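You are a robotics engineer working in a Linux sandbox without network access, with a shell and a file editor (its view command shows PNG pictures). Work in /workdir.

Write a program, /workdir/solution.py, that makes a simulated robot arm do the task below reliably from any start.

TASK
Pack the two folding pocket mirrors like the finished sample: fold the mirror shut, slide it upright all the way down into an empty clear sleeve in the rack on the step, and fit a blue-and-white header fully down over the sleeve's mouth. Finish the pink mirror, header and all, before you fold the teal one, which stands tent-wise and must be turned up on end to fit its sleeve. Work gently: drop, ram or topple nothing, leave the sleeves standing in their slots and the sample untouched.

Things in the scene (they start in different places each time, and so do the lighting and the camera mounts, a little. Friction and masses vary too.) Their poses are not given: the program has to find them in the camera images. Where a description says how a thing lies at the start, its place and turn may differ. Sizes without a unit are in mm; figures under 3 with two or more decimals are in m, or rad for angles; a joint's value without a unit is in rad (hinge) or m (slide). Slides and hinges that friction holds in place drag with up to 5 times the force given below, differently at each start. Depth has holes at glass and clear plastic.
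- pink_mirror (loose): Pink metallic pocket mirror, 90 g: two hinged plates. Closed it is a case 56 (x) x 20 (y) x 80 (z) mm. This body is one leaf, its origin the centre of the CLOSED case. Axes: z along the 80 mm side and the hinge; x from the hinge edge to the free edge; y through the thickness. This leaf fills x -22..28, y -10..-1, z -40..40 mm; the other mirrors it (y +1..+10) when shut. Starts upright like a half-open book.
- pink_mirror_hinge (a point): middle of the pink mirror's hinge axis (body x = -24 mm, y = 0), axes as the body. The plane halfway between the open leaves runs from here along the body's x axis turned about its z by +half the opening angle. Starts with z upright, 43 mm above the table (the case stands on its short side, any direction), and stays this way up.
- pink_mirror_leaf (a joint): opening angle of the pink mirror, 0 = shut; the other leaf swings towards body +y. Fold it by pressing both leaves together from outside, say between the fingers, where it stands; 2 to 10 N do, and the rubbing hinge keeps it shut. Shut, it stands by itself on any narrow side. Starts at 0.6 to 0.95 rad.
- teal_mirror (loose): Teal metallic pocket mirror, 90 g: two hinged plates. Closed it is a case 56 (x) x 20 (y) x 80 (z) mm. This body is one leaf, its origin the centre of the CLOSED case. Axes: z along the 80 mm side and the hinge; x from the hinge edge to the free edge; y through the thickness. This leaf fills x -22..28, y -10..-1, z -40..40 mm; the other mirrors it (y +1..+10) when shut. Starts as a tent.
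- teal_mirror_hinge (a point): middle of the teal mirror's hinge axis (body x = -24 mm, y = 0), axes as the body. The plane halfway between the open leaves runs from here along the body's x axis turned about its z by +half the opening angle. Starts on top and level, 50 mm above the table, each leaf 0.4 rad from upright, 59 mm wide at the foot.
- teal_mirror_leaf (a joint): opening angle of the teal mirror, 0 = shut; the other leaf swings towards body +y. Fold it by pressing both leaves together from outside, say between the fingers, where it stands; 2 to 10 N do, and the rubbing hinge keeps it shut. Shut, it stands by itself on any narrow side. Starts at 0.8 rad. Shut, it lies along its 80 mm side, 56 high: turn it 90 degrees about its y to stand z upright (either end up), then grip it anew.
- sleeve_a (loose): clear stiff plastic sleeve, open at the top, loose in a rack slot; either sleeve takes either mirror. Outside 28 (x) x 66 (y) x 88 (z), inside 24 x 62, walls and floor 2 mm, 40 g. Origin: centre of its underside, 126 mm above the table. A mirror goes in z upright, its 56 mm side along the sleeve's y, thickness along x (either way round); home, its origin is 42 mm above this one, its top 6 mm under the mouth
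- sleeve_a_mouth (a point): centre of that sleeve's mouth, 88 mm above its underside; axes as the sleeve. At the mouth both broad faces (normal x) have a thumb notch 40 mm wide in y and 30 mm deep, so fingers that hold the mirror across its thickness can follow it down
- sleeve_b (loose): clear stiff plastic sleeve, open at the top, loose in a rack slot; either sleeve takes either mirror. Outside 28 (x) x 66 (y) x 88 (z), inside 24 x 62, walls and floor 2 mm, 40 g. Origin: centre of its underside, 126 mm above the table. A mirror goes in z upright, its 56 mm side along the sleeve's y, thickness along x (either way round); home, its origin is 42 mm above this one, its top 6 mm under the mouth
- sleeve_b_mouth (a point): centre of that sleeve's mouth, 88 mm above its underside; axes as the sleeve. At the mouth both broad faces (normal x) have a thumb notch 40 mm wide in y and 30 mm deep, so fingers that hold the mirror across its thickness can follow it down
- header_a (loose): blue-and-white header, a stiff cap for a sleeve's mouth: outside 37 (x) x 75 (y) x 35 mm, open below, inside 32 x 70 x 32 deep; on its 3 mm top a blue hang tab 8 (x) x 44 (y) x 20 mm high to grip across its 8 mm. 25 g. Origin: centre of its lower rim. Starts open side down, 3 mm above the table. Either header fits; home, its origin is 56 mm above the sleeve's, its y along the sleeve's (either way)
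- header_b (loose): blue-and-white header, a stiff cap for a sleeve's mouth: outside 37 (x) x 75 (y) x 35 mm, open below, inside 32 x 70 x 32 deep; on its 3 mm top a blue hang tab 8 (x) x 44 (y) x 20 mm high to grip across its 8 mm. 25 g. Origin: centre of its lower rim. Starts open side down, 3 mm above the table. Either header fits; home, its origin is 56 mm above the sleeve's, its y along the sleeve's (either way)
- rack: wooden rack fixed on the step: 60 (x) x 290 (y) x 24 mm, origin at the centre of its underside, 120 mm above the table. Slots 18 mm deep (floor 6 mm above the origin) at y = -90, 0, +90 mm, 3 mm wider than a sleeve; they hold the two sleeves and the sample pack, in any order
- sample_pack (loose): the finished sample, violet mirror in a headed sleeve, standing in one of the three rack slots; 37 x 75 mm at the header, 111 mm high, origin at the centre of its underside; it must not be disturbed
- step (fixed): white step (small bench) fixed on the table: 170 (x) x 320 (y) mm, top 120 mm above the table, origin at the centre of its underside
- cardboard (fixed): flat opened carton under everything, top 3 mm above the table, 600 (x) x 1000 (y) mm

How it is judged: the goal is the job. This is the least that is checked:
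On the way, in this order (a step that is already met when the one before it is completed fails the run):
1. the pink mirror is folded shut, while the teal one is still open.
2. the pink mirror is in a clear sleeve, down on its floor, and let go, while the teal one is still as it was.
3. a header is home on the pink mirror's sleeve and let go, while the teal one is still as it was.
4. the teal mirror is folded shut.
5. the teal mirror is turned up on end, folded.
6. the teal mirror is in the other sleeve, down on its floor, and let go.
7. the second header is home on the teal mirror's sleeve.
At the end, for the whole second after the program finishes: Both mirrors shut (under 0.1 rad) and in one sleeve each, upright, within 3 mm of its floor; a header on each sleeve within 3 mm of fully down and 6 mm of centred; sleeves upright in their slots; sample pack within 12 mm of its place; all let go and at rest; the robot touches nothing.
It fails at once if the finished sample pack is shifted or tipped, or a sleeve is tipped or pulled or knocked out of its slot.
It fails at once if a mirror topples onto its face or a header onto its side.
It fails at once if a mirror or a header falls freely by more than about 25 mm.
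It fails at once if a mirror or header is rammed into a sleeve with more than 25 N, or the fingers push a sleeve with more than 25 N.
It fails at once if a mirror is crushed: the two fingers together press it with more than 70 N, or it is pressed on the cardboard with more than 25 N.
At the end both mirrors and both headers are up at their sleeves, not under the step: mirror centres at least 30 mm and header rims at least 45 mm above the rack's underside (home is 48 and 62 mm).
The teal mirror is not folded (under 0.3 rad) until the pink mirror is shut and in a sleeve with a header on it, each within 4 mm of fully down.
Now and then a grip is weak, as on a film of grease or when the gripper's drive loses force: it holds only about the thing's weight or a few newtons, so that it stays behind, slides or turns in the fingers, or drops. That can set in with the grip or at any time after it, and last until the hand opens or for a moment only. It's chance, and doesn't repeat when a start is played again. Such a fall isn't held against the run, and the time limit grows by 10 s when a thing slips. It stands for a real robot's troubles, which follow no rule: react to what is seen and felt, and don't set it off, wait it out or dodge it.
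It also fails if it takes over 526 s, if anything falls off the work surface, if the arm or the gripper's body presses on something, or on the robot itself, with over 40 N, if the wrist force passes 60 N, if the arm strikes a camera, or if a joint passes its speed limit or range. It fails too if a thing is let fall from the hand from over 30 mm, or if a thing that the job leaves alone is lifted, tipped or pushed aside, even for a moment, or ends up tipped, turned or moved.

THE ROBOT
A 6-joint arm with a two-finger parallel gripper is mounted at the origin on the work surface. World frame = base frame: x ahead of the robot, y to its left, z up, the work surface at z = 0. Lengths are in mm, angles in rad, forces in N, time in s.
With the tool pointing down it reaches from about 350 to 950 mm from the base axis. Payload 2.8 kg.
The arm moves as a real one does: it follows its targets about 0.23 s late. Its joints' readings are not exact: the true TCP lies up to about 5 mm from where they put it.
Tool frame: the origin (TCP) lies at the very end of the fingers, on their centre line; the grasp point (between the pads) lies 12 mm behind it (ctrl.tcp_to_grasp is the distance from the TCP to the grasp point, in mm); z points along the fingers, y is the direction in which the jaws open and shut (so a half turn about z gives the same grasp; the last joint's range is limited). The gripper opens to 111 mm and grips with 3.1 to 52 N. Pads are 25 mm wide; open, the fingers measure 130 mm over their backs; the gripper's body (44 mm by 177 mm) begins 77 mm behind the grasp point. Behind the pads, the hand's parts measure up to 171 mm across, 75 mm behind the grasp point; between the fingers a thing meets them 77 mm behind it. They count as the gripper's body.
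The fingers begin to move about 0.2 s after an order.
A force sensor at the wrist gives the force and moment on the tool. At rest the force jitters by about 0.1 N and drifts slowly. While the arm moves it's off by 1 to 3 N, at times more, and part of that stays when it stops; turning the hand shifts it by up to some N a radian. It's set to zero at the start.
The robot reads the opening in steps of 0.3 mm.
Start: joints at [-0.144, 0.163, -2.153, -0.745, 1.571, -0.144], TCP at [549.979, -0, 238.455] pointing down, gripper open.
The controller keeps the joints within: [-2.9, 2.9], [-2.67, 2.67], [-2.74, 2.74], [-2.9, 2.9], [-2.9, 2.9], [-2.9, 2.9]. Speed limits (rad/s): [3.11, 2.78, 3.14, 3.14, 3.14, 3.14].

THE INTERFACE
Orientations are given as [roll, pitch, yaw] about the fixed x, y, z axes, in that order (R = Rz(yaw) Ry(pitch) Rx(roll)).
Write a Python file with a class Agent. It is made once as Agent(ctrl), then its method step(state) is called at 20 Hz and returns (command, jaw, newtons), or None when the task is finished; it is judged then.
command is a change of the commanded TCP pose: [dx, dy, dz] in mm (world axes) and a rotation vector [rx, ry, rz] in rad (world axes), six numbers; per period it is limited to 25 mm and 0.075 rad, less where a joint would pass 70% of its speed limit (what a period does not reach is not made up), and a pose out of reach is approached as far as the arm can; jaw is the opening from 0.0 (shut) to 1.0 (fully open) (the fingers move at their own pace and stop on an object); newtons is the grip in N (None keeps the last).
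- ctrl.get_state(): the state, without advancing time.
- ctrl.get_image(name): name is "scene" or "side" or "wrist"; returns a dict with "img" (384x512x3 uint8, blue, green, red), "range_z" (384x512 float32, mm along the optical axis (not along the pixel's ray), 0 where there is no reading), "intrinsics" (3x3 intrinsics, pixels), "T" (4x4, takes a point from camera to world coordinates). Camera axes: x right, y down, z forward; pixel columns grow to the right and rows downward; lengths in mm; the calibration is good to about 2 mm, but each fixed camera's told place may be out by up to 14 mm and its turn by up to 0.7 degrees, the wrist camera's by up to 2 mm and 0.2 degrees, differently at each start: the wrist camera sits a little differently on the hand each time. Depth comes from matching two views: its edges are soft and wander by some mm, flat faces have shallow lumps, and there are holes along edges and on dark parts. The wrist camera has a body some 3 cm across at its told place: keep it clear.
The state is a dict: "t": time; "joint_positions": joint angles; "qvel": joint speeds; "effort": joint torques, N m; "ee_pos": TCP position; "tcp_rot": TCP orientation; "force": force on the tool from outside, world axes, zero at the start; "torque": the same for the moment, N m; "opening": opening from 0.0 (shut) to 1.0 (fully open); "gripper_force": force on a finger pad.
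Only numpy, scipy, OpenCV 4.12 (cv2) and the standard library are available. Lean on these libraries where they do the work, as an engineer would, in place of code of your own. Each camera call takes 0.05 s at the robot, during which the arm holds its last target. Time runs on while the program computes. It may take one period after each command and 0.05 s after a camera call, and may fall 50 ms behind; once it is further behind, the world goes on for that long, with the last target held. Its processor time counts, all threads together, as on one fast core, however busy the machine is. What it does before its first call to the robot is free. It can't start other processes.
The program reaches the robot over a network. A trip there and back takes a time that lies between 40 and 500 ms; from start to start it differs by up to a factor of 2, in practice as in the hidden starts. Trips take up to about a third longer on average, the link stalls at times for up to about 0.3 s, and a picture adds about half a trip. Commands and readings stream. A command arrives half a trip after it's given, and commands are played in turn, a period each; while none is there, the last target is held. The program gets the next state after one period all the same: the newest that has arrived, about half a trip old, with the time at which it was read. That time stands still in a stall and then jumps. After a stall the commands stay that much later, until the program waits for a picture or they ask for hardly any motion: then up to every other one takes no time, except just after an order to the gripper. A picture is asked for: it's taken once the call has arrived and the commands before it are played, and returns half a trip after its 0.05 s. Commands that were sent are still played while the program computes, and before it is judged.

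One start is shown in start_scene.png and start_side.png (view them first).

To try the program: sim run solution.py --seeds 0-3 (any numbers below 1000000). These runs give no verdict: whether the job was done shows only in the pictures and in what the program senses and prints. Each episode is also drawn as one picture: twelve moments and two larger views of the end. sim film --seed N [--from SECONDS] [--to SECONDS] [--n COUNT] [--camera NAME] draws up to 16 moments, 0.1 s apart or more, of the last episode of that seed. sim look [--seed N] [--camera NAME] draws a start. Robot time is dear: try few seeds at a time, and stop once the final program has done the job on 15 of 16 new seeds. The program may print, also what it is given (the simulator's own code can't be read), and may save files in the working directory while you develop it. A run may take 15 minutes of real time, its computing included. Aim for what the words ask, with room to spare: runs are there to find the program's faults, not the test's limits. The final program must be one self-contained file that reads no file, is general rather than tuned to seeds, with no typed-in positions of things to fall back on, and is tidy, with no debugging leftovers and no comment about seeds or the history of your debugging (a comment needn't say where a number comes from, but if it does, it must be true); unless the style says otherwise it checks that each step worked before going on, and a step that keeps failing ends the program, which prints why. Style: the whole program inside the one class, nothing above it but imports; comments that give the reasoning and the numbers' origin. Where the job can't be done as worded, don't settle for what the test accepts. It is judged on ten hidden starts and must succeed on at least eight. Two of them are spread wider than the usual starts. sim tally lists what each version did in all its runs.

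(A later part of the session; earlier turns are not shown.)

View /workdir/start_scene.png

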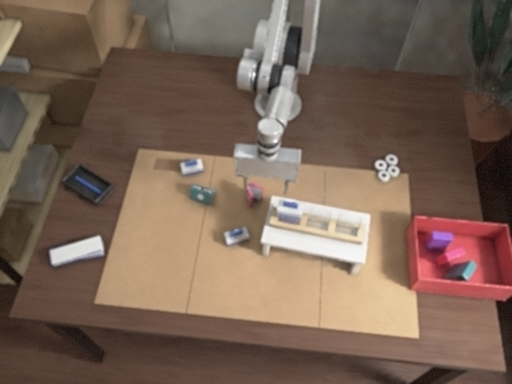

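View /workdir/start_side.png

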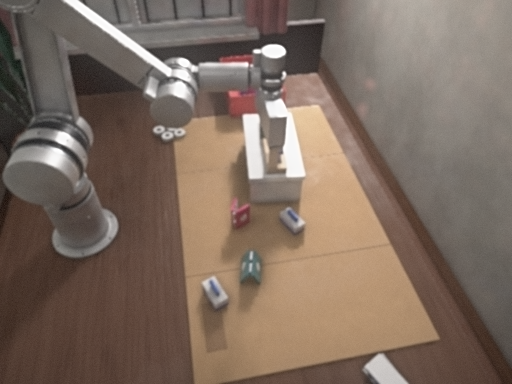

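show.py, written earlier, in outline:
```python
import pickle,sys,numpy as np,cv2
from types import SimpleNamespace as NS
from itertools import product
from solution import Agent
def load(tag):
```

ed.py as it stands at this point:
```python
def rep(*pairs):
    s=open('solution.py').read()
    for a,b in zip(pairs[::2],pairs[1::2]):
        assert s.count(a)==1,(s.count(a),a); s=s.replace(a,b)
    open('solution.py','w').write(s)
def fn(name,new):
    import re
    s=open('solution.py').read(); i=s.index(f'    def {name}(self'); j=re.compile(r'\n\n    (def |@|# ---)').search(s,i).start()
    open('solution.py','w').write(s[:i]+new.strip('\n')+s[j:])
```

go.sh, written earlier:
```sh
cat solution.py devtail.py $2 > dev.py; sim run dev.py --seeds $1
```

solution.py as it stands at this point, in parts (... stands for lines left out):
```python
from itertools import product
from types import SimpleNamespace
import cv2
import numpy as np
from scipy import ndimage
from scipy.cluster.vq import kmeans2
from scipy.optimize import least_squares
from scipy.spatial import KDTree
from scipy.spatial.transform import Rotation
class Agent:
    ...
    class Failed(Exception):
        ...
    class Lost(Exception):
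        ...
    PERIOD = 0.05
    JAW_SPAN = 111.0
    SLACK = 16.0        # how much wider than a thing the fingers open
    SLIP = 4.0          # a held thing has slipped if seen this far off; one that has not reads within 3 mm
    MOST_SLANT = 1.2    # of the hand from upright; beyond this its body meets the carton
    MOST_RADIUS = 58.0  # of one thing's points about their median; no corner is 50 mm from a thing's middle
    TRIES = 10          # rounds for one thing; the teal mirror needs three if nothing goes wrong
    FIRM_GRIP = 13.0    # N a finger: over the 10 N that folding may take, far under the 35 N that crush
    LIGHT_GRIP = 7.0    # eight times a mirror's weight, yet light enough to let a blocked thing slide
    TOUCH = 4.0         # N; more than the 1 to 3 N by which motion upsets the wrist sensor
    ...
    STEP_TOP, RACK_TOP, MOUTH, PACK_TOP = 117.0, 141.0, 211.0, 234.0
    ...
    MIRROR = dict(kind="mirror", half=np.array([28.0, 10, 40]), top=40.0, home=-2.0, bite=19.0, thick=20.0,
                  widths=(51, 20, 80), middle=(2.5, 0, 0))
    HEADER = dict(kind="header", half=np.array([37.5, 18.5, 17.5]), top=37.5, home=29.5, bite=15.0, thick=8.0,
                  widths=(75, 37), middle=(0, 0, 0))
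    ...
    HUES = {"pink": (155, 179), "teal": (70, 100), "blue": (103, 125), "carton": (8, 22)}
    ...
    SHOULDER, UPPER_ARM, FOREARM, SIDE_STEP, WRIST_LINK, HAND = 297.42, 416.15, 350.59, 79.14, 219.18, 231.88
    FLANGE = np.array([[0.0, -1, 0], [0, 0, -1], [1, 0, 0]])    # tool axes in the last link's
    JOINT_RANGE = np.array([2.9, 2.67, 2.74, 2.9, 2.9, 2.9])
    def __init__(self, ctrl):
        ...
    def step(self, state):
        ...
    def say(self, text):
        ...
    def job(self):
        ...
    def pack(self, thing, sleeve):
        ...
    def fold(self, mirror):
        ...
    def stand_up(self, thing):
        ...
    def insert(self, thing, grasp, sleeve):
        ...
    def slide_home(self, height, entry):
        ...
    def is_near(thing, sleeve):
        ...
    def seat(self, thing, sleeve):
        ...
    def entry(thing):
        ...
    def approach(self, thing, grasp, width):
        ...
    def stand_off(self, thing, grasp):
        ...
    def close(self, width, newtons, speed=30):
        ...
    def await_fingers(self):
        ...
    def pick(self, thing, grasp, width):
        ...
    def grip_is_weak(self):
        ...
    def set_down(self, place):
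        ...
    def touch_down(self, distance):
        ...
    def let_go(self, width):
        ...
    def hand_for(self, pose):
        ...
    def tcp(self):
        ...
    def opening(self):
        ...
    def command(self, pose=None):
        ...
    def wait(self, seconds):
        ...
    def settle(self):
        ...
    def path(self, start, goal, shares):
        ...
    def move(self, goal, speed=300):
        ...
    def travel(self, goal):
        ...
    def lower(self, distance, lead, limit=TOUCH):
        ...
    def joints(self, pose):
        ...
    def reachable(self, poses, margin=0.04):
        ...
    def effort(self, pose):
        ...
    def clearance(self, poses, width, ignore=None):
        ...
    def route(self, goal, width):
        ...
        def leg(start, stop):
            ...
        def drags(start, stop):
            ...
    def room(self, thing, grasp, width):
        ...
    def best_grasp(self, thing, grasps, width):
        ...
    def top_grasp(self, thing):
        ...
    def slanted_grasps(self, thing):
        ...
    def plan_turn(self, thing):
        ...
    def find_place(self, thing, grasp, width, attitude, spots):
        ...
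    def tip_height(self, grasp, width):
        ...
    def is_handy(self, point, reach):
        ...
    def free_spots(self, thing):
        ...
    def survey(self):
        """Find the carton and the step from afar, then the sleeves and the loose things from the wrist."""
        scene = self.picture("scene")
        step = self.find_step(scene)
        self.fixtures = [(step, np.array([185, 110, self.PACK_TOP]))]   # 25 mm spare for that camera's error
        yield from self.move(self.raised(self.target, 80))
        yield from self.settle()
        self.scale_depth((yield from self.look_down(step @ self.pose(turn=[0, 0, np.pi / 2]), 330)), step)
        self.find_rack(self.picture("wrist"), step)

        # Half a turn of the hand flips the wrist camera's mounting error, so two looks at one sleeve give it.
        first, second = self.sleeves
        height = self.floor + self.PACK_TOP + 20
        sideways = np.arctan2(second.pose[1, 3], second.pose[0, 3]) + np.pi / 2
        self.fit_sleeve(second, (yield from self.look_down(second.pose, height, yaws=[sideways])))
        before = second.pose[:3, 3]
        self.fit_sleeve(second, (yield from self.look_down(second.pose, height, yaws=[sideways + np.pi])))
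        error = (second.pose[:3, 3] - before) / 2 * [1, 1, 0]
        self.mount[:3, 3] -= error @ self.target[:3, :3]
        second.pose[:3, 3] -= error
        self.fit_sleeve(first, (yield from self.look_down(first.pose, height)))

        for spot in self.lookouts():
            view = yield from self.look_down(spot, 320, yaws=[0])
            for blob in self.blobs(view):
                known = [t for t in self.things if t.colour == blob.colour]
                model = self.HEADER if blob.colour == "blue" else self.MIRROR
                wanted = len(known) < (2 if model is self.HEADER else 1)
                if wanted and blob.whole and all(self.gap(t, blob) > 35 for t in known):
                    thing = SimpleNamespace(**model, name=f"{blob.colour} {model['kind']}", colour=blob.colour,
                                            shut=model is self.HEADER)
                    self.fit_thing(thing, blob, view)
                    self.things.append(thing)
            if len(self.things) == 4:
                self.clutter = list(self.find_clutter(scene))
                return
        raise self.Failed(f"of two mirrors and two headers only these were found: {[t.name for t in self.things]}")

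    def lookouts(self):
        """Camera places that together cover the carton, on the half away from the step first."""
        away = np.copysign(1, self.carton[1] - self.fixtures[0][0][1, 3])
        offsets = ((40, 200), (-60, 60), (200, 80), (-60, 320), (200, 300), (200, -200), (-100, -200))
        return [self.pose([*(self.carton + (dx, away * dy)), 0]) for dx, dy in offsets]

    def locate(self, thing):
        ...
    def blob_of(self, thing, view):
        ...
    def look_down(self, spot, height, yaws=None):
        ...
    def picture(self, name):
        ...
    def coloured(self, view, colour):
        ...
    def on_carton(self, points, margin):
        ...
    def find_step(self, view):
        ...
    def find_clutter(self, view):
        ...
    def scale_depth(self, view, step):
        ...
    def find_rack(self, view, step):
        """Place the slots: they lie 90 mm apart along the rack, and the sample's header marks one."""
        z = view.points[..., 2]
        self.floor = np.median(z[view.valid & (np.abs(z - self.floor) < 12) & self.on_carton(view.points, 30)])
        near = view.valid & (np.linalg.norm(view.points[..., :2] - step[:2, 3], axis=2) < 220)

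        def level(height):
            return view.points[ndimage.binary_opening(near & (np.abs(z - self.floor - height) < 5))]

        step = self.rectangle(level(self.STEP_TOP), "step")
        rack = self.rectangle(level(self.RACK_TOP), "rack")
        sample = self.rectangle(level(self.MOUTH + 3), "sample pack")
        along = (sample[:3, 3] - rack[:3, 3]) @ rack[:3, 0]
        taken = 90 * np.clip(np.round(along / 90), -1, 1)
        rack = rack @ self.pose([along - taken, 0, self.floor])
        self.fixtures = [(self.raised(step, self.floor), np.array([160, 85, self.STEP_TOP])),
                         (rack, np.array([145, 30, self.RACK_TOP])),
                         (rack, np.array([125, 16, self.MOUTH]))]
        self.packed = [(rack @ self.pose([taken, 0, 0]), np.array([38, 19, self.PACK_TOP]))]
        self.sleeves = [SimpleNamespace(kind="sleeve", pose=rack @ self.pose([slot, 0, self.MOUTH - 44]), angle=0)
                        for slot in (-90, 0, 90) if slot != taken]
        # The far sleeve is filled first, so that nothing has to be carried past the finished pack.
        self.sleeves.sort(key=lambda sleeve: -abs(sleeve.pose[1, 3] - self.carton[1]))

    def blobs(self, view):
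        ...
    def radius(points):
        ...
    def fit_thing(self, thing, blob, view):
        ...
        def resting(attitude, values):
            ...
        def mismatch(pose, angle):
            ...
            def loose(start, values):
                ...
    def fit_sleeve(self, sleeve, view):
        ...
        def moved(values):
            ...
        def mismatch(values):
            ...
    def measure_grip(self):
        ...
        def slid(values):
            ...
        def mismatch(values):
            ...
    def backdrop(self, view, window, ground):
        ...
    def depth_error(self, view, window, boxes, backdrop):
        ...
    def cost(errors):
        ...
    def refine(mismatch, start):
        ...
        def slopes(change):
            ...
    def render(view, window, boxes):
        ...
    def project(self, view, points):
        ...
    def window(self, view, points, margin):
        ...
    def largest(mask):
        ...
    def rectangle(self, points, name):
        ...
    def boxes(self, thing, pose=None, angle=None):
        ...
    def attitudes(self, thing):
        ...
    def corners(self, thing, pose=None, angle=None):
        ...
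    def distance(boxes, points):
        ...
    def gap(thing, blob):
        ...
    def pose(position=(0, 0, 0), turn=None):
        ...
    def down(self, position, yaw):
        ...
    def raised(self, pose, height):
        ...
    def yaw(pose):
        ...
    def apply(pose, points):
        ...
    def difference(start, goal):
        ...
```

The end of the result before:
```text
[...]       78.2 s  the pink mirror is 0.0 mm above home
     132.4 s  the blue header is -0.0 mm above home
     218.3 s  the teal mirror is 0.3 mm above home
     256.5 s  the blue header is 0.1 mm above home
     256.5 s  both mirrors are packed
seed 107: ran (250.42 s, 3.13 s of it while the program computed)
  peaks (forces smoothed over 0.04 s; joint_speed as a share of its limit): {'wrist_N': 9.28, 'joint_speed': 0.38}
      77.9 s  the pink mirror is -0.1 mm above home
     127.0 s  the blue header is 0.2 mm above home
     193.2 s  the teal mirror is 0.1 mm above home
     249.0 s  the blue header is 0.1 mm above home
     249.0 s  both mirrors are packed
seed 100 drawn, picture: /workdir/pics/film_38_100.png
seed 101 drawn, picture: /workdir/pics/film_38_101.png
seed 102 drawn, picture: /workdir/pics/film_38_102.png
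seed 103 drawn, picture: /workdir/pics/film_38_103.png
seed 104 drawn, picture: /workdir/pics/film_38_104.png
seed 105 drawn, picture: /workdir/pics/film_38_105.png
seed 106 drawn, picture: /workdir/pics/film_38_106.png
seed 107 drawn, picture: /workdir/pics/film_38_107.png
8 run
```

```bash
cd /workdir; cat > sv.py <<'E'

Dev=Agent
class Agent(Dev):
    def blobs(s,v):
        s.keep('thing',v,None); b=list(super().blobs(v)); print(v.camera[:3,3],[(x.colour,x.centre,x.whole) for x in b]); return b
    def pack(s,*a): raise s.Failed('survey only')
E
sh go.sh 103 sv.py > o.txt; cat o.txt; python3 -c "
from show import *
import re
R=[r for r in load(re.search(r'tag (\d+)',open('o.txt').read())[1]) if r['thing'] is None]
I=[cv2.cvtColor(r['view'].hsv,cv2.COLOR_HSV2BGR) for r in R]
for i,r in zip(I,R): i[A.coloured(r['view'],'blue')]=(0,255,0)
cv2.imwrite('m.png',np.vstack([np.hstack(I[:3]),np.hstack(I[3:6])]))"
```

View /workdir/m.png

```text
seed 103: ran (46.9 s, 0.56 s of it while the program computed)
  peaks (forces smoothed over 0.04 s; joint_speed as a share of its limit): {'wrist_N': 0.99, 'joint_speed': 0.38}
  printed:
    tag 129744
      12.2 s     sleeve [452.3   49.05 171.74] yaw 1.717 mount [ 71.85 -14.14] scale 0.9982 floor 5.0
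      18.1 s     sleeve [450.77  52.48 171.87] yaw 1.724 mount [ 71.85 -14.14] scale 0.9982 floor 5.0
      20.7 s     sleeve [438.21 139.94 171.83] yaw 1.722 mount [ 73.64 -14.71] scale 0.9982 floor 5.0
    [ 620.   -220.    482.88] [('blue', array([642.02, -51.39,  40.18]), np.True_), ('teal', array([ 605.89, -287.24,   46.61]), np.True_), ('pink', array([ 453.06, -143.79,   66.98]), np.False_), ('blue', array([ 368.94, -259.09,   39.88]), np.False_)]
      25.2 s     fit blue header [642.47 -46.91  23.13] up [0. 0. 1.] yaw -1.60 ang 0.00 stray 0.00 mis 0.000
      25.2 s     fit teal mirror [ 605.61 -290.84   30.06] up [-1.  0.  0.] yaw 0.51 ang 0.78 stray 0.00 mis 0.000
    [520.01 -80.01 482.86] [('blue', array([639.21, -46.65,  40.19]), np.True_), ('teal', array([ 603.11, -280.43,   44.25]), np.True_), ('pink', array([ 452.21, -154.19,   69.8 ]), np.True_), ('blue', array([ 371.61, -248.25,   39.15]), np.False_)]
      28.3 s     fit pink mirror [ 450.75 -145.91   45.22] up [0. 0. 1.] yaw 0.23 ang 0.68 stray 0.00 mis 0.000
    [ 779.99 -100.    482.88] [('blue', array([648.1 , -47.41,  40.6 ]), np.True_), ('teal', array([ 624.6 , -274.39,   36.78]), np.False_)]
    [ 520.   -340.    482.86] [('blue', array([638.45, -54.38,  39.74]), np.True_), ('teal', array([ 606.17, -290.48,   45.14]), np.True_), ('pink', array([ 453.19, -156.84,   67.77]), np.True_), ('blue', array([ 363.3 , -267.09,   39.93]), np.False_)]
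    [ 779.99 -320.    482.88] [('blue', array([646.19, -54.7 ,  40.49]), np.True_), ('teal', array([ 611.42, -295.19,   44.99]), np.True_)]
    [780.   180.   482.86] [('blue', array([648.35, -40.41,  40.07]), np.False_), ('teal', array([ 608.9 , -265.82,   21.83]), np.False_)]
    [480.01 180.   482.86] [('pink', array([ 455.04, -137.96,   64.29]), np.True_)]
      45.4 s  giving up: of two mirrors and two headers only these were found: ['blue header', 'teal mirror', 'pink mirror']
seed 103 drawn, picture: /workdir/pics/film_39_103.png
1 run
```

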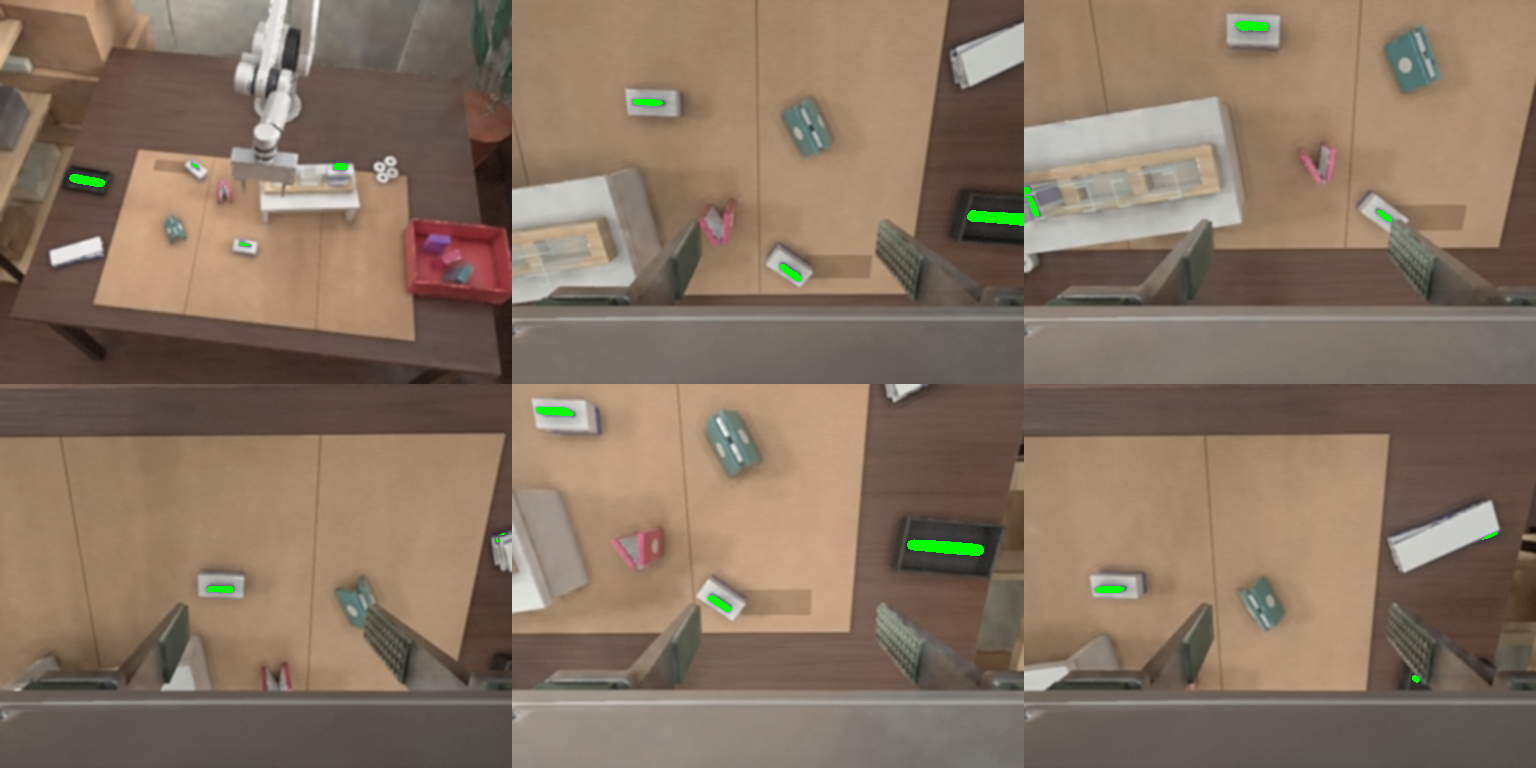

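```bash
cd /workdir; python3 - <<'E'
from ed import *
s=open('solution.py').read();i=s.index('        for spot in self.lookouts():');j=s.index('    def lookouts(')
s=s[:i]+'''        yield from self.find_things()
        self.clutter = list(self.find_clutter(scene))

    def find_things(self):
        """Look over the carton until both mirrors and both headers have been seen whole."""
        spots, glimpsed = self.lookouts(), []
        while spots and len(self.things) < 4:
            view = yield from self.look_down(spots.pop(0), 320, yaws=[0])
            for blob in self.blobs(view):
                known = [t for t in self.things if t.colour == blob.colour]
                model, count = (self.HEADER, 2) if blob.colour == "blue" else (self.MIRROR, 1)
                if len(known) == count or any(self.gap(t, blob) < 45 for t in known):
                    continue
                if blob.whole:
                    thing = SimpleNamespace(**model, name=f"{blob.colour} {model['kind']}", colour=blob.colour,
                                            shut=model is self.HEADER)
                    self.fit_thing(thing, blob, view)
                    self.things.append(thing)
                elif all(np.linalg.norm(blob.centre - other) > 45 for other in glimpsed):
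                    # Cut off by a finger or the picture's edge: look there next.
                    glimpsed.append(blob.centre)
                    spots.insert(0, self.pose(blob.centre))
        if len(self.things) < 4:
            raise self.Failed(f"of two mirrors and two headers only these were found: {[t.name for t in self.things]}")

'''+s[j:];open('solution.py','w').write(s)
rep('axis=2) < 220)','axis=2) < 260)')
E
md5sum solution.py; sed -n '420,$p' solution.py | sed -n 1,330p; sim run solution.py --seeds 103 | grep -vE "folding|taking|pressed to 19|turning the teal|printed"
```

```text
e66b263587ff27a4750de7b0bad8e1bd  solution.py
        pitch, bend, roll = wrist.as_euler("YZY").T
        out, up = radius - self.WRIST_LINK * np.sin(pitch), z - self.SHOULDER - self.WRIST_LINK * np.cos(pitch)
        a, b = self.UPPER_ARM, self.FOREARM
        with np.errstate(invalid="ignore"):
            elbow = np.arccos((out * out + up * up - a * a - b * b) / (2 * a * b))
        shoulder = np.arctan2(out, up) - np.arctan2(b * np.sin(elbow), a + b * np.cos(elbow))
        return np.c_[base, shoulder, -elbow, pitch - shoulder - elbow, bend, -roll].reshape(np.shape(pose)[:-2] + (6,))

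    def reachable(self, poses, margin=0.04):
        """Every joint is the margin inside its range, and neither elbow nor wrist is nearly stretched."""
        q = self.joints(poses).reshape(-1, 6)
        return bool((np.abs(q) < self.JOINT_RANGE - margin).all() and q[:, 2].max() < -0.5
                    and np.sin(q[:, 4]).min() > 0.35)

    def effort(self, pose):
        """The largest turn of a joint on the way to the pose."""
        return np.abs(self.joints(pose) - self.joints(self.target)).max() if self.reachable(pose) else np.inf

    def clearance(self, poses, width, ignore=None):
        """The least distance from the hand, the wrist and the held thing to anything else, over the poses.

        The fingers' taper and the wrist's radii were read off depth pictures of the arm.
        """
        poses = np.asarray(poses)
        if not self.reachable(poses, margin=0.01):
            return -np.inf
        inner = (width if self.held is None else self.held_width) / 2
        low = [(x, side * (inner + back * (9.5 - z / 10)), z)
               for x, side, back, z in product((-12.5, 12.5), (-1, 1), (0, 1), range(0, -81, -16))]
        if self.held is not None:
            ignore = self.held
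            low += list(self.apply(self.grip, np.array(list(product((-1, -0.5, 0, 0.5, 1), (-1, 1), (-1, 0, 1))))
                                   * self.held.half))
        body = list(product((-22, 0, 22), np.linspace(-88.5, 88.5, 11), (-86, -140)))
        points = np.array(low + body + [self.mount[:3, 3], (0, 0, -180), (0, 0, -self.HAND), (0, 0, -275)])
        points = points @ poses[:, :3, :3].transpose(0, 2, 1) + poses[:, None, :3, 3]
        q = self.joints(poses)
        link = Rotation.from_euler("ZY", np.c_[q[:, 0], q[:, 1] - q[:, 2] + q[:, 3]]).as_matrix()
        arm = np.array([(0, 0, -60), (0, 0, -120)] + [(0, y, -self.WRIST_LINK) for y in (-15, -65, -115)])
        points = np.concatenate([points, arm @ link.transpose(0, 2, 1) + points[:, -2:-1]], axis=1)
        radii = np.r_[np.zeros(len(low + body)), 25, 42, 42, 42, 38, 38, 58, 58, 58]
        boxes = self.fixtures + self.packed + self.clutter
        boxes += [box for thing in self.things if thing is not ignore for box in self.boxes(thing)]
        # Fingertips and the held thing are meant to come near the carton; the rest is not.
        above_carton = (points[..., 2] - radii)[:, len(low):].min() - self.floor
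        return min(above_carton, (self.distance(boxes, points) - radii).min())

    def route(self, goal, width):
        """The stops of a way up, across and down, as low as keeps 15 mm from everything; None if there is none.

        If a slanted hand finds no way as it is, it straightens while it rises and leans again coming down.
        """
        def leg(start, stop):
            if not self.reachable([start, stop], margin=0):
                return -np.inf
            return self.clearance(self.path(start, stop, np.linspace(0, 1, 24)), width)

        def drags(start, stop):
            return self.held is not None and any(self.corners(self.held, pose @ self.grip)[:, 2].min() < self.floor + 12
                                                 for pose in self.path(start, stop, np.linspace(0, 1, 12)))

        if not self.reachable(goal, margin=0.01):
            return None
        ends = (self.target, goal)
        at_ends = [min(15, self.clearance([end], width) - 2) for end in ends]
        in_line = np.abs(self.difference(*ends)[[0, 1, 5]] / [10, 10, 0.2]).max() < 1   # all but straight up or down
        for straighten, height in product((False, True), np.arange(min(end[2, 3] for end in ends), 480, 20)):
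            vias = [self.raised(end, max(height - end[2, 3], 0)) for end in ends]
            if straighten:
                vias = [self.down(via[:3, 3], q[0] - 0.8 * q[5]) for via, q in zip(vias, self.joints(ends))]
            if (leg(*vias) >= (min(at_ends) if in_line else 15) and not drags(*vias)
                    and all(leg(end, via) >= least for end, via, least in zip(ends, vias, at_ends))):
                return vias + [goal]
        return None

    def room(self, thing, grasp, width):
        """The clearance on the way into a grasp and up from it."""
        way = [grasp @ self.pose([0, 0, -back]) for back in (0, 25, 50, 75)] + [self.raised(grasp, 30)]
        return self.clearance(way, width, thing) if self.reachable(way) else -np.inf

    def best_grasp(self, thing, grasps, width):
        grasps = [grasp for grasp in grasps if self.room(thing, grasp, width) > 3]
        return min(grasps, key=self.effort, default=None)

    def top_grasp(self, thing):
        """The grip for the sleeve; None if the thing is not upright or the hand has no room there."""
        if thing.pose[2, 2] < 0.99:
            return None
        point = self.apply(thing.pose, [0, 0, thing.top - thing.bite])
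        grasps = [self.down(point, self.yaw(thing.pose) + turn) for turn in (0, np.pi)]
        return self.best_grasp(thing, grasps, thing.thick + self.SLACK)

    def slanted_grasps(self, thing):
        """Grips on a pair of upright faces, as (slant, pose, width).

        They aim at the middle, so that the weight has no lever to turn the thing in the fingers.
        """
        ground = self.corners(thing)[:, 2].min()
        middle = self.apply(thing.pose, thing.middle)
        if thing.pose[2, 2] > 0.99:     # upright already, but cramped: it can also be fetched by its top
            for slant, turn in product((-0.6, -0.3, 0.3, 0.6), (0, np.pi)):
                point = self.apply(thing.pose, [0, 0, thing.top - thing.bite + 12.5 * np.sin(abs(slant))])
                grasp = self.down(point, self.yaw(thing.pose) + turn) @ self.pose(turn=[0, slant, 0])
                yield abs(slant), grasp, thing.thick
        for (axis, width), side in product(enumerate(thing.widths), (-1, 1)):
            across = side * thing.pose[:3, axis]
            if abs(across[2]) > 0.5:
                continue
            level = Rotation.align_vectors([across, [0, 0, -1]], [[0, 1, 0], [0, 0, 1]], weights=[np.inf, 1])[0]
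            for slant in np.radians([0, 25, -25, 35, -35, 45, -45, 55, -55, 65, -65]):
                grasp = self.pose(middle, level.as_rotvec()) @ self.pose(turn=[0, slant, 0])
                # A deep bite and a shallow one, neither nearer than 4 mm to the ground.
                spare = self.tip_height(grasp, width) - ground - 4
                for depth in {min(depth, spare / -grasp[2, 2]) for depth in (12, -2)}:
                    yield abs(slant), grasp @ self.pose([0, 0, depth]), width

    def plan_turn(self, thing):
        """A grip and a place that stand the thing upright, with the least slant of the hand at either end.

        If there is none, the thing is only moved, as it lies, to where the next round will find one.
        """
        ends_up = [np.eye(4)] + [self.pose(turn=[np.pi, 0, 0])] * (thing.kind == "mirror")
        up = np.eye(3)[np.abs(thing.pose[2, :3]).argmax()] * np.sign(thing.pose[2, :3])
        lying = self.pose(turn=Rotation.align_vectors([[0, 0, 1]], [up])[0].as_rotvec())
        options = []
        for slant, grasp, width in self.slanted_grasps(thing):
            if self.room(thing, grasp, width + self.SLACK) < (6 if slant else 3):
                continue
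            # Between like slants, a narrow grip, a deep bite and a short way there are better.
            depth = (grasp[:3, 3] - thing.pose[:3, 3]) @ grasp[:3, 2]
            tie_break = width / 300 - depth / 100 + 0.02 * self.effort(grasp)
            for attitude, penalty in [(attitude, 0) for attitude in ends_up] + [(lying, np.pi)]:
                final_slant = np.arccos(np.clip(-(attitude @ np.linalg.inv(thing.pose) @ grasp)[2, 2], -1, 1))
                if final_slant < self.MOST_SLANT:
                    options.append((max(slant, final_slant) + penalty + tie_break, grasp, width, attitude))
        spots = self.free_spots(thing)
        for _, grasp, width, attitude in sorted(options, key=lambda option: option[0]):
            place = self.find_place(thing, grasp, width, attitude, spots)
            if place is not None and self.route(self.stand_off(thing, grasp), width + self.SLACK):
                return grasp, width, place
        raise self.Failed(f"no way to grip and turn the {thing.name} where it lies")

    def find_place(self, thing, grasp, width, attitude, spots):
        """The first spot at which the thing, so gripped, can be set down in the attitude; None if none."""
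        hand = np.linalg.inv(thing.pose) @ grasp
        across = (attitude @ hand)[:2, 1]
        height = self.floor - self.corners(thing, attitude, 0)[:, 2].min()
        if height + self.tip_height(attitude @ hand, width) < self.floor + 3:
            return None
        for x, y in spots:
            # With the jaws' axis pointing at the base the hand leans sideways and the wrist stays high.
            radial = np.arctan2(y, x) - np.arctan2(across[1], across[0])
            places = [self.pose([x, y, height], [0, 0, radial + turn]) @ attitude for turn in (0, np.pi)]
            places = [place for place in places if self.room(thing, place @ hand, width + self.SLACK) > 12]
            if places:
                return min(places, key=lambda place: abs(self.joints(place @ hand)[5] - self.joints(grasp)[5]))
        return None

    def tip_height(self, grasp, width):
        """The height of the lowest corner of the fingertips, opened to take the width."""
        return grasp[2, 3] - np.abs(grasp[2, :2]) @ [12.5, (width + self.SLACK) / 2 + 9.5]

    def is_handy(self, point, reach):
        """Well inside the carton, and neither too near the base nor beyond the reach."""
        return 470 < np.hypot(*point) < reach and self.on_carton(point, 70)

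    def free_spots(self, thing):
        """Places on the carton in easy reach, best first: roomy, and near the thing."""
        grid = np.array([(x, y, self.floor + 20) for x, y in product(range(0, 800, 30), range(-780, 800, 30))
                         if self.is_handy((x, y), 700)])     # a slanted hand reaches less far
        # A slanted hand needs about 100 mm beside the low things and 200 beside the step.
        room = np.minimum(self.distance(self.fixtures + self.clutter, grid) / 2, 100)
        for other in self.things:
            if other is not thing:
                room = np.minimum(room, self.distance(self.boxes(other), grid))
        return grid[np.argsort(0.1 * np.linalg.norm(grid[:, :2] - thing.pose[:2, 3], axis=1) - room)[:12], :2]

    # ------------------------------------------------------------------ looking

    def survey(self):
        """Find the carton and the step from afar, then the sleeves and the loose things from the wrist."""
        scene = self.picture("scene")
        step = self.find_step(scene)
        self.fixtures = [(step, np.array([185, 110, self.PACK_TOP]))]   # 25 mm spare for that camera's error
        yield from self.move(self.raised(self.target, 80))
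        yield from self.settle()
        self.scale_depth((yield from self.look_down(step @ self.pose(turn=[0, 0, np.pi / 2]), 330)), step)
        self.find_rack(self.picture("wrist"), step)

        # Half a turn of the hand flips the wrist camera's mounting error, so two looks at one sleeve give it.
        first, second = self.sleeves
        height = self.floor + self.PACK_TOP + 20
        sideways = np.arctan2(second.pose[1, 3], second.pose[0, 3]) + np.pi / 2
        self.fit_sleeve(second, (yield from self.look_down(second.pose, height, yaws=[sideways])))
        before = second.pose[:3, 3]
        self.fit_sleeve(second, (yield from self.look_down(second.pose, height, yaws=[sideways + np.pi])))
        error = (second.pose[:3, 3] - before) / 2 * [1, 1, 0]
        self.mount[:3, 3] -= error @ self.target[:3, :3]
        second.pose[:3, 3] -= error
        self.fit_sleeve(first, (yield from self.look_down(first.pose, height)))

        yield from self.find_things()
        self.clutter = list(self.find_clutter(scene))

    def find_things(self):
        """Look over the carton until both mirrors and both headers have been seen whole."""
        spots, glimpsed = self.lookouts(), []
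        while spots and len(self.things) < 4:
            view = yield from self.look_down(spots.pop(0), 320, yaws=[0])
            for blob in self.blobs(view):
                known = [t for t in self.things if t.colour == blob.colour]
                model, count = (self.HEADER, 2) if blob.colour == "blue" else (self.MIRROR, 1)
                if len(known) == count or any(self.gap(t, blob) < 45 for t in known):
                    continue
                if blob.whole:
                    thing = SimpleNamespace(**model, name=f"{blob.colour} {model['kind']}", colour=blob.colour,
                                            shut=model is self.HEADER)
                    self.fit_thing(thing, blob, view)
                    self.things.append(thing)
                elif all(np.linalg.norm(blob.centre - other) > 45 for other in glimpsed):
                    # Cut off by a finger or the picture's edge: look there next.
                    glimpsed.append(blob.centre)
                    spots.insert(0, self.pose(blob.centre))
        if len(self.things) < 4:
            raise self.Failed(f"of two mirrors and two headers only these were found: {[t.name for t in self.things]}")

    def lookouts(self):
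        """Camera places that together cover the carton, on the half away from the step first."""
        away = np.copysign(1, self.carton[1] - self.fixtures[0][0][1, 3])
        offsets = ((40, 200), (-60, 60), (200, 80), (-60, 320), (200, 300), (200, -200), (-100, -200))
        return [self.pose([*(self.carton + (dx, away * dy)), 0]) for dx, dy in offsets]

    def locate(self, thing):
        """Measure a thing from straight above; search the carton if it is not where it was last."""
        lookouts = [self.pose(thing.pose[:3, 3])] + self.lookouts()
        for _ in range(3):
            ahead = thing.pose[:2, 0] if abs(thing.pose[2, 0]) < 0.7 else thing.pose[:2, 2]
            spot = self.pose(thing.pose[:3, 3], [0, 0, np.arctan2(ahead[1], ahead[0])])
            top = max(self.corners(thing)[:, 2].max(), self.floor + 80)     # however it turns out to stand
            view = yield from self.look_down(spot, min(top + 30, 320))
            while (blob := self.blob_of(thing, view)) is None:
                if not lookouts:
                    raise self.Failed(f"the {thing.name} is nowhere to be seen")
                view = yield from self.look_down(lookouts.pop(0), 320)
            self.fit_thing(thing, blob, view)
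            offset = view.camera[:3, 3] - thing.pose[:3, 3]
            if np.linalg.norm(offset[:2]) < 25 and abs(thing.pose[2, 3] - spot[2, 3]) < 40:
                return

    def blob_of(self, thing, view):
        """The nearest blob of the thing's colour that is not its twin."""
        twins = [t for t in self.things if t is not thing and t.colour == thing.colour]
        blobs = [blob for blob in self.blobs(view)
                 if blob.colour == thing.colour and all(self.gap(twin, blob) > 25 for twin in twins)]
        return min(blobs, key=lambda blob: self.gap(thing, blob), default=None)

    def look_down(self, spot, height, yaws=None):
        """A picture with the camera right over the spot: no side faces show, and soft edges cancel."""
        yaws = yaws or self.yaw(spot) + np.arange(4) * np.pi / 2
        for level in np.arange(height, 420, 10):
            poses = [self.down([*spot[:2, 3], level], yaw) @ self.pose(-self.mount[:3, 3] * [1, 1, 0]) for yaw in yaws]
            # The fingers may be set to any width before the hand has left.
            poses = [pose for pose in poses if self.reachable(pose)
                     and all(self.clearance([pose], width) >= 16 for width in np.linspace(0, self.JAW_SPAN, 3))]
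            if poses:
                # A hand in line with the spot saves a quarter turn before the grip.
                yield from self.travel(min(poses, key=lambda pose: self.effort(pose)
                                           + 2 * abs(pose[:3, 1] @ spot[:3, 0])))
                yield from self.settle()
                return self.picture("wrist")
        raise self.Failed(f"the camera cannot be brought over {spot[:2, 3].round()}")

    def picture(self, name):
        """A picture with each pixel's ray and world point. `valid` leaves out holes and the hand."""
        image = self.ctrl.get_image(name)
        self.state = self.ctrl.get_state()
        depth, lens = image["range_z"] * self.depth_scale, image["intrinsics"]
        camera = self.tcp() @ self.mount if name == "wrist" else image["T"]
        rows, columns = np.indices(depth.shape)
        rays = np.dstack([columns, rows, np.ones(depth.shape)]) @ (camera[:3, :3] @ np.linalg.inv(lens)).T
        view = SimpleNamespace(depth=depth, lens=lens, camera=camera, rays=rays,
                               points=camera[:3, 3] + rays * depth[..., None],
                               hsv=cv2.cvtColor(cv2.blur(image["img"], (3, 3)), cv2.COLOR_BGR2HSV))
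        hand = np.zeros(depth.shape, np.uint8)
        if name == "wrist":
            parts = [[(x, side * (self.opening() / 2 + back * (10 - z / 10)), z)
                      for x, back, z in product((-12.5, 12.5), (0, 1), (1, -90))] for side in (-1, 1)]
            for part in parts + [list(product((-22, 22), (-100, 100), (-82, -150)))]:
                outline = self.project(view, self.apply(self.tcp(), part)).astype(np.int32)
                cv2.fillConvexPoly(hand, cv2.convexHull(outline), 1)
        view.open = cv2.dilate(hand, np.ones((7, 7))) == 0
        view.valid = view.open & (depth > 0)
        return view

    def coloured(self, view, colour):
        low, high = self.HUES[colour]
        return cv2.inRange(view.hsv, (low, 42, 30), (high, 255, 255)) > 0

    def on_carton(self, points, margin):
        return (np.abs(np.asarray(points)[..., :2] - self.carton) < [300 - margin, 500 - margin]).all(axis=-1)

    def find_step(self, view):
        """Find the carton, and on it the white patch 120 mm up that is the step."""
        # On a map of 10 mm cells, the carton is the 600 x 1000 mm window with the most yellow-brown in it.
        # Unlike brightness, hue times chroma is not raised by glare on the dark red table.
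        height = view.points[..., 2]
        level = view.valid & (np.abs(height) < 45)      # 14 mm and 0.7 degrees at 2 m make up to 40 mm
        yellow = view.hsv.prod(axis=2, dtype=float) * self.coloured(view, "carton")
        x, y, _ = view.points[level].T
        edges = np.arange(-1500, 1501, 10)
        total, count = (np.histogram2d(x, y, edges, weights=weights)[0] for weights in (yellow[level], None))
        score = ndimage.uniform_filter(total / np.maximum(count, 1), (60, 100))
        self.carton = edges[list(ndimage.maximum_position(score))]

        over = view.valid & self.on_carton(view.points, 0)
        top = over & (np.abs(height - np.median(height[over]) - self.STEP_TOP - 10) < 28)   # with the rack
        top &= (view.hsv[..., 1] < 60) | self.coloured(view, "carton")
        return self.rectangle(view.points[self.largest(ndimage.binary_dilation(top)) & top], "step")

    def find_clutter(self, view):
        """Boxes round what stands at the carton's edge or beyond, with 15 mm spare for the camera's error."""
        height = view.points[..., 2] - np.median(view.points[view.valid & self.on_carton(view.points, 0)][:, 2])
        raised = view.valid & (height > 18) & (height < 200) & self.on_carton(view.points, -150)
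        raised &= (self.distance(self.fixtures, view.points) > 30) & ~self.on_carton(view.points, 100)
        labels, count = ndimage.label(ndimage.binary_opening(raised))
        for label in range(1, count + 1):
            points = view.points[labels == label]
            if len(points) >= 30 and not self.on_carton(points, 10).all():
                pose = self.rectangle(points, "clutter")
                reach = np.abs(self.apply(np.linalg.inv(pose), points)[:, :2]).max(axis=0)
seed 103: ran (261.98 s, 3.36 s of it while the program computed)
  peaks (forces smoothed over 0.04 s; joint_speed as a share of its limit): {'wrist_N': 11.68, 'joint_speed': 0.38}
      74.4 s  the pink mirror is -0.0 mm above home
     124.7 s  the blue header is 0.1 mm above home
     212.7 s  the teal mirror is -0.1 mm above home
     260.5 s  the blue header is -0.0 mm above home
     260.5 s  both mirrors are packed
seed 103 drawn, picture: /workdir/pics/film_40_103.png
1 run
```

```bash
cd /workdir; sim run solution.py --seeds 200-207 > f2.txt; grep -vE "folding|taking|pressed to 19|turning the teal|printed|is -?0\.[0-3] mm" f2.txt
```

```text
seed 200: ran (252.03 s, 3.19 s of it while the program computed)
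  peaks (forces smoothed over 0.04 s; joint_speed as a share of its limit): {'wrist_N': 12.88, 'joint_speed': 0.39}
     250.6 s  both mirrors are packed
seed 201: ran (249.32 s, 3.22 s of it while the program computed)
  peaks (forces smoothed over 0.04 s; joint_speed as a share of its limit): {'wrist_N': 8.15, 'joint_speed': 0.39}
     247.8 s  both mirrors are packed
seed 202: ran (256.67 s, 3.57 s of it while the program computed)
  peaks (forces smoothed over 0.04 s; joint_speed as a share of its limit): {'wrist_N': 11.44, 'joint_speed': 0.39}
      90.2 s  blue header: the pads press with only 3.0 N
     255.2 s  both mirrors are packed
seed 203: ran (233.09 s, 3.25 s of it while the program computed)
  peaks (forces smoothed over 0.04 s; joint_speed as a share of its limit): {'wrist_N': 9.26, 'joint_speed': 0.39}
     231.6 s  both mirrors are packed
seed 204: ran (265.49 s, 3.25 s of it while the program computed)
  peaks (forces smoothed over 0.04 s; joint_speed as a share of its limit): {'wrist_N': 10.68, 'joint_speed': 0.39}
     264.0 s  both mirrors are packed
seed 205: ran (270.51 s, 3.75 s of it while the program computed)
  peaks (forces smoothed over 0.04 s; joint_speed as a share of its limit): {'wrist_N': 10.89, 'joint_speed': 0.39}
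      89.7 s  the blue header slips; gripping it anew
     269.1 s  both mirrors are packed
seed 206: ran (275.79 s, 3.39 s of it while the program computed)
  peaks (forces smoothed over 0.04 s; joint_speed as a share of its limit): {'wrist_N': 9.79, 'joint_speed': 0.39}
     274.2 s  both mirrors are packed
seed 207: ran (264.04 s, 3.37 s of it while the program computed)
  peaks (forces smoothed over 0.04 s; joint_speed as a share of its limit): {'wrist_N': 10.46, 'joint_speed': 0.39}
     262.6 s  both mirrors are packed
seed 200 drawn, picture: /workdir/pics/film_48_200.png
seed 201 drawn, picture: /workdir/pics/film_48_201.png
seed 202 drawn, picture: /workdir/pics/film_48_202.png
seed 203 drawn, picture: /workdir/pics/film_48_203.png
seed 204 drawn, picture: /workdir/pics/film_48_204.png
seed 205 drawn, picture: /workdir/pics/film_48_205.png
seed 206 drawn, picture: /workdir/pics/film_48_206.png
seed 207 drawn, picture: /workdir/pics/film_48_207.png
8 run
```

```bash
cd /workdir; sim run solution.py --seeds 208-215 > f3.txt; grep -vE "folding|taking|pressed to 19|turning the teal|printed|is -?0\.[0-3] mm|drawn" f3.txt; md5sum solution.py; sim tally; python3 -c "
import cv2,re,numpy as np
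F=re.findall(r'picture: (\S+)',open('f2.txt').read()+open('f3.txt').read())
I=[cv2.resize(np.hstack([cv2.imread(f)[675:,170:430],cv2.imread(f)[675:,740:1100]]),(450,327),interpolation=cv2.INTER_AREA) for f in F]
cv2.imwrite('m.png',np.vstack([np.hstack(I[i:i+4]) for i in range(0,16,4)]))"; sim film --seed 203 --from 120 --to 195 --n 16 --camera wrist
```

View /workdir/m.png

```text
seed 208: ran (272.36 s, 3.44 s of it while the program computed)
  peaks (forces smoothed over 0.04 s; joint_speed as a share of its limit): {'wrist_N': 7.11, 'joint_speed': 0.39}
     270.8 s  both mirrors are packed
seed 209: ran (274.47 s, 3.13 s of it while the program computed)
  peaks (forces smoothed over 0.04 s; joint_speed as a share of its limit): {'wrist_N': 7.94, 'joint_speed': 0.39}
     273.0 s  both mirrors are packed
seed 210: ran (233.94 s, 3.72 s of it while the program computed)
  peaks (forces smoothed over 0.04 s; joint_speed as a share of its limit): {'wrist_N': 8.24, 'joint_speed': 0.39}
      87.4 s  blue header: the pads press with only 2.0 N
     232.4 s  both mirrors are packed
seed 211: ran (266.36 s, 3.32 s of it while the program computed)
  peaks (forces smoothed over 0.04 s; joint_speed as a share of its limit): {'wrist_N': 10.33, 'joint_speed': 0.39}
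     264.8 s  both mirrors are packed
seed 212: ran (274.37 s, 3.13 s of it while the program computed)
  peaks (forces smoothed over 0.04 s; joint_speed as a share of its limit): {'wrist_N': 8.07, 'joint_speed': 0.39}
     272.8 s  both mirrors are packed
seed 213: ran (284.0 s, 3.24 s of it while the program computed)
  peaks (forces smoothed over 0.04 s; joint_speed as a share of its limit): {'wrist_N': 8.6, 'joint_speed': 0.38}
     282.5 s  both mirrors are packed
seed 214: ran (253.24 s, 3.12 s of it while the program computed)
  peaks (forces smoothed over 0.04 s; joint_speed as a share of its limit): {'wrist_N': 11.34, 'joint_speed': 0.37}
     251.7 s  both mirrors are packed
seed 215: ran (272.16 s, 3.53 s of it while the program computed)
  peaks (forces smoothed over 0.04 s; joint_speed as a share of its limit): {'wrist_N': 8.07, 'joint_speed': 0.39}
     270.7 s  both mirrors are packed
8 run
e66b263587ff27a4750de7b0bad8e1bd  solution.py
version 1, probe.py: 2 runs, on seeds 0-1; peak wrist force 1 N, highest fall 0 mm, largest shift of a thing to be left alone 0 mm
version 2, dev.py: 1 runs, on seeds 0; peak wrist force 60 N, highest fall 0 mm, largest shift of a thing to be left alone 0 mm
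version 3, dev.py: 1 runs, on seeds 0; peak wrist force 6 N, highest fall 0 mm, largest shift of a thing to be left alone 0 mm
version 4, dev.py: 4 runs, on seeds 0-3; peak wrist force 21 N, highest fall 0 mm, largest shift of a thing to be left alone 0 mm
version 5, dev.py: 6 runs, on seeds 4-9; peak wrist force 15 N, highest fall 0 mm, largest shift of a thing to be left alone 0 mm
version 6, dev.py: 4 runs, on seeds 10-13; peak wrist force 10 N, highest fall 5 mm, largest shift of a thing to be left alone 0 mm
version 7, dev.py: 4 runs, on seeds 14-17; peak wrist force 62 N, highest fall 206 mm, largest shift of a thing to be left alone 0 mm
version 8, dev.py: 4 runs, on seeds 14-17; peak wrist force 12 N, highest fall 197 mm, largest shift of a thing to be left alone 1 mm
version 9, dev.py: 4 runs, on seeds 15-18; peak wrist force 11 N, highest fall 200 mm, largest shift of a thing to be left alone 2 mm
version 10, solution.py: 8 runs, on seeds 100-107; peak wrist force 11 N, highest fall 0 mm, largest shift of a thing to be left alone 0 mm
version 11, dev.py: 1 runs, on seeds 103; peak wrist force 1 N, highest fall 0 mm, largest shift of a thing to be left alone 0 mm
version 12, solution.py as it stands: 17 runs, on seeds 103,200-215; peak wrist force 13 N, highest fall 0 mm, largest shift of a thing to be left alone 0 mm
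picture: /workdir/pics/part_3_203.png
```

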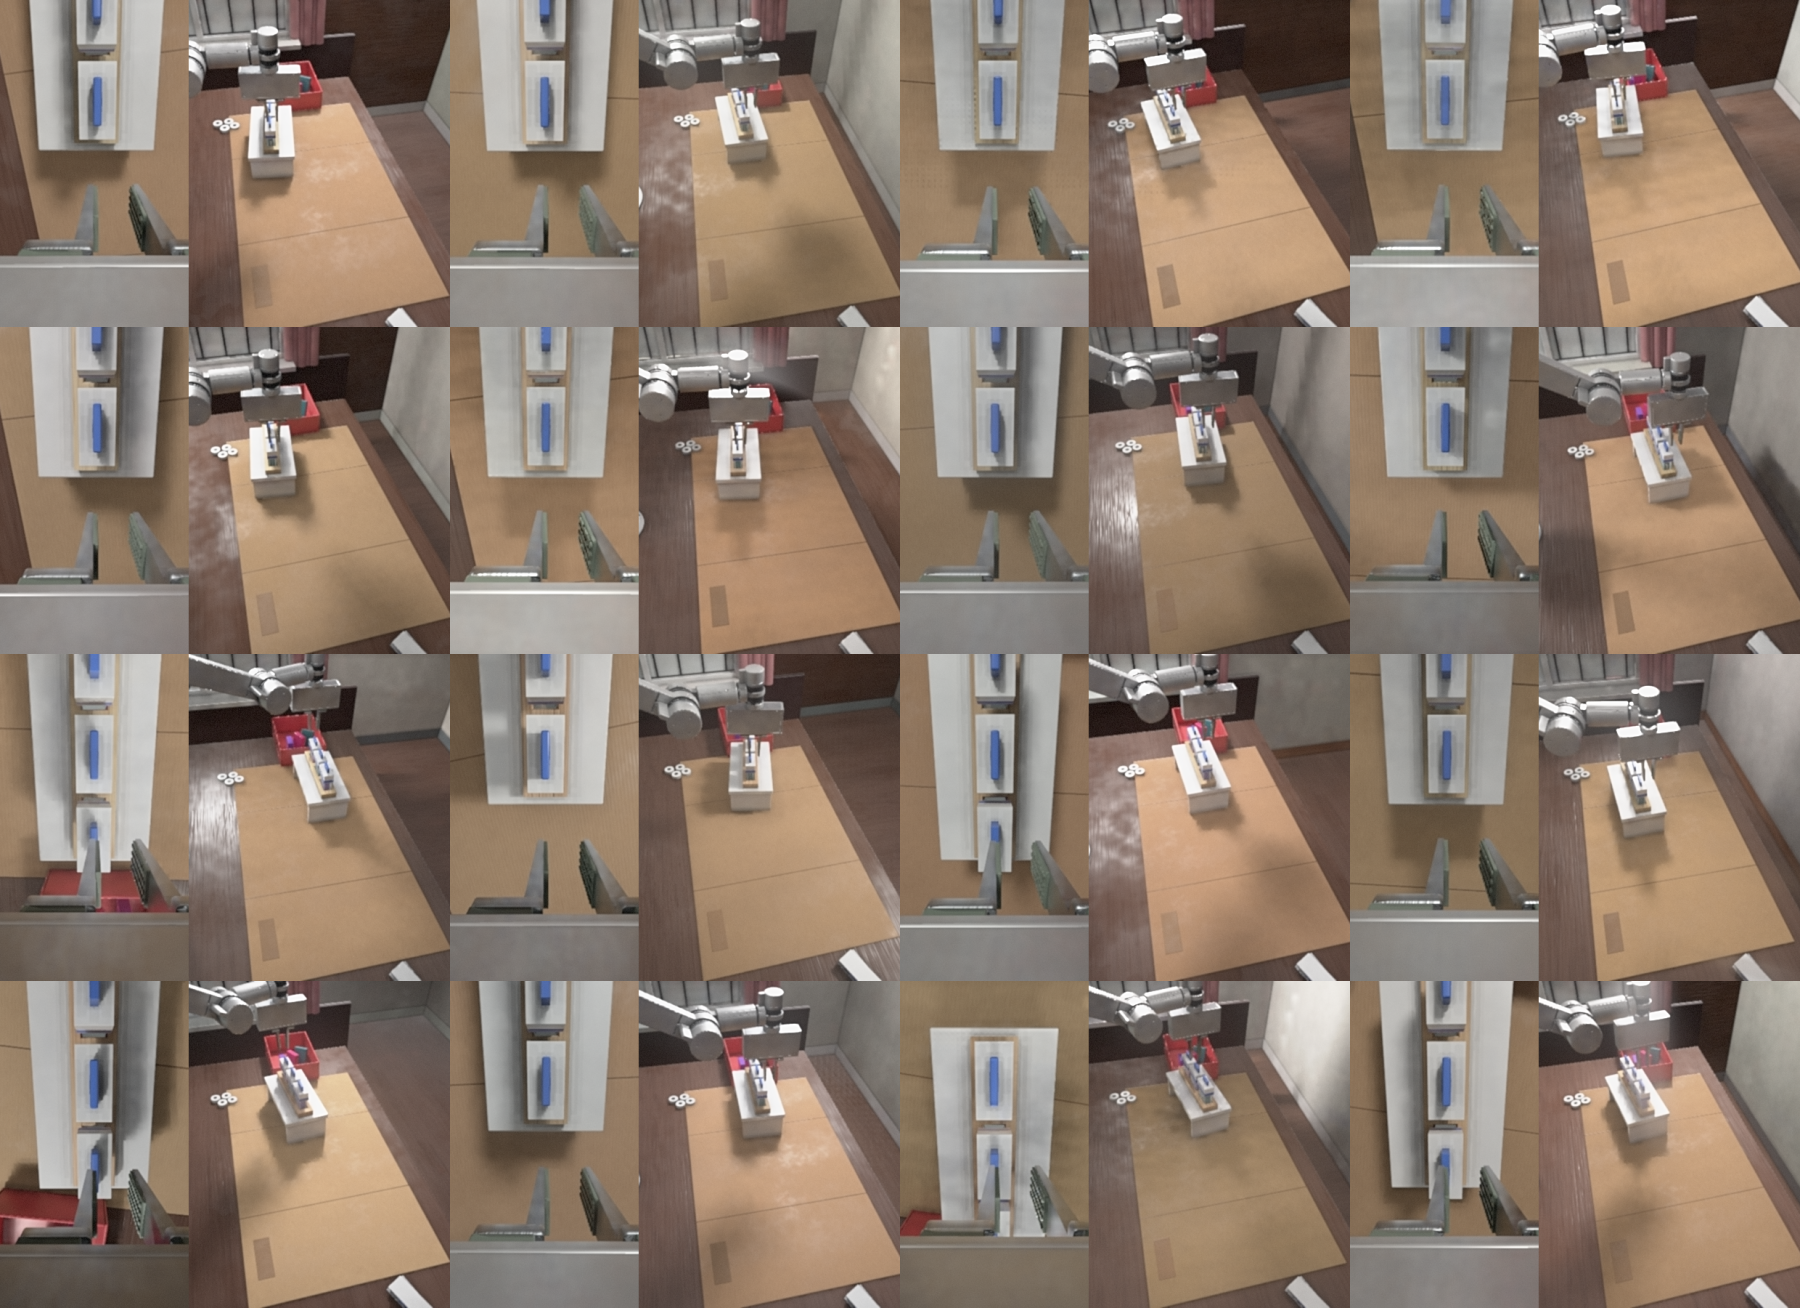

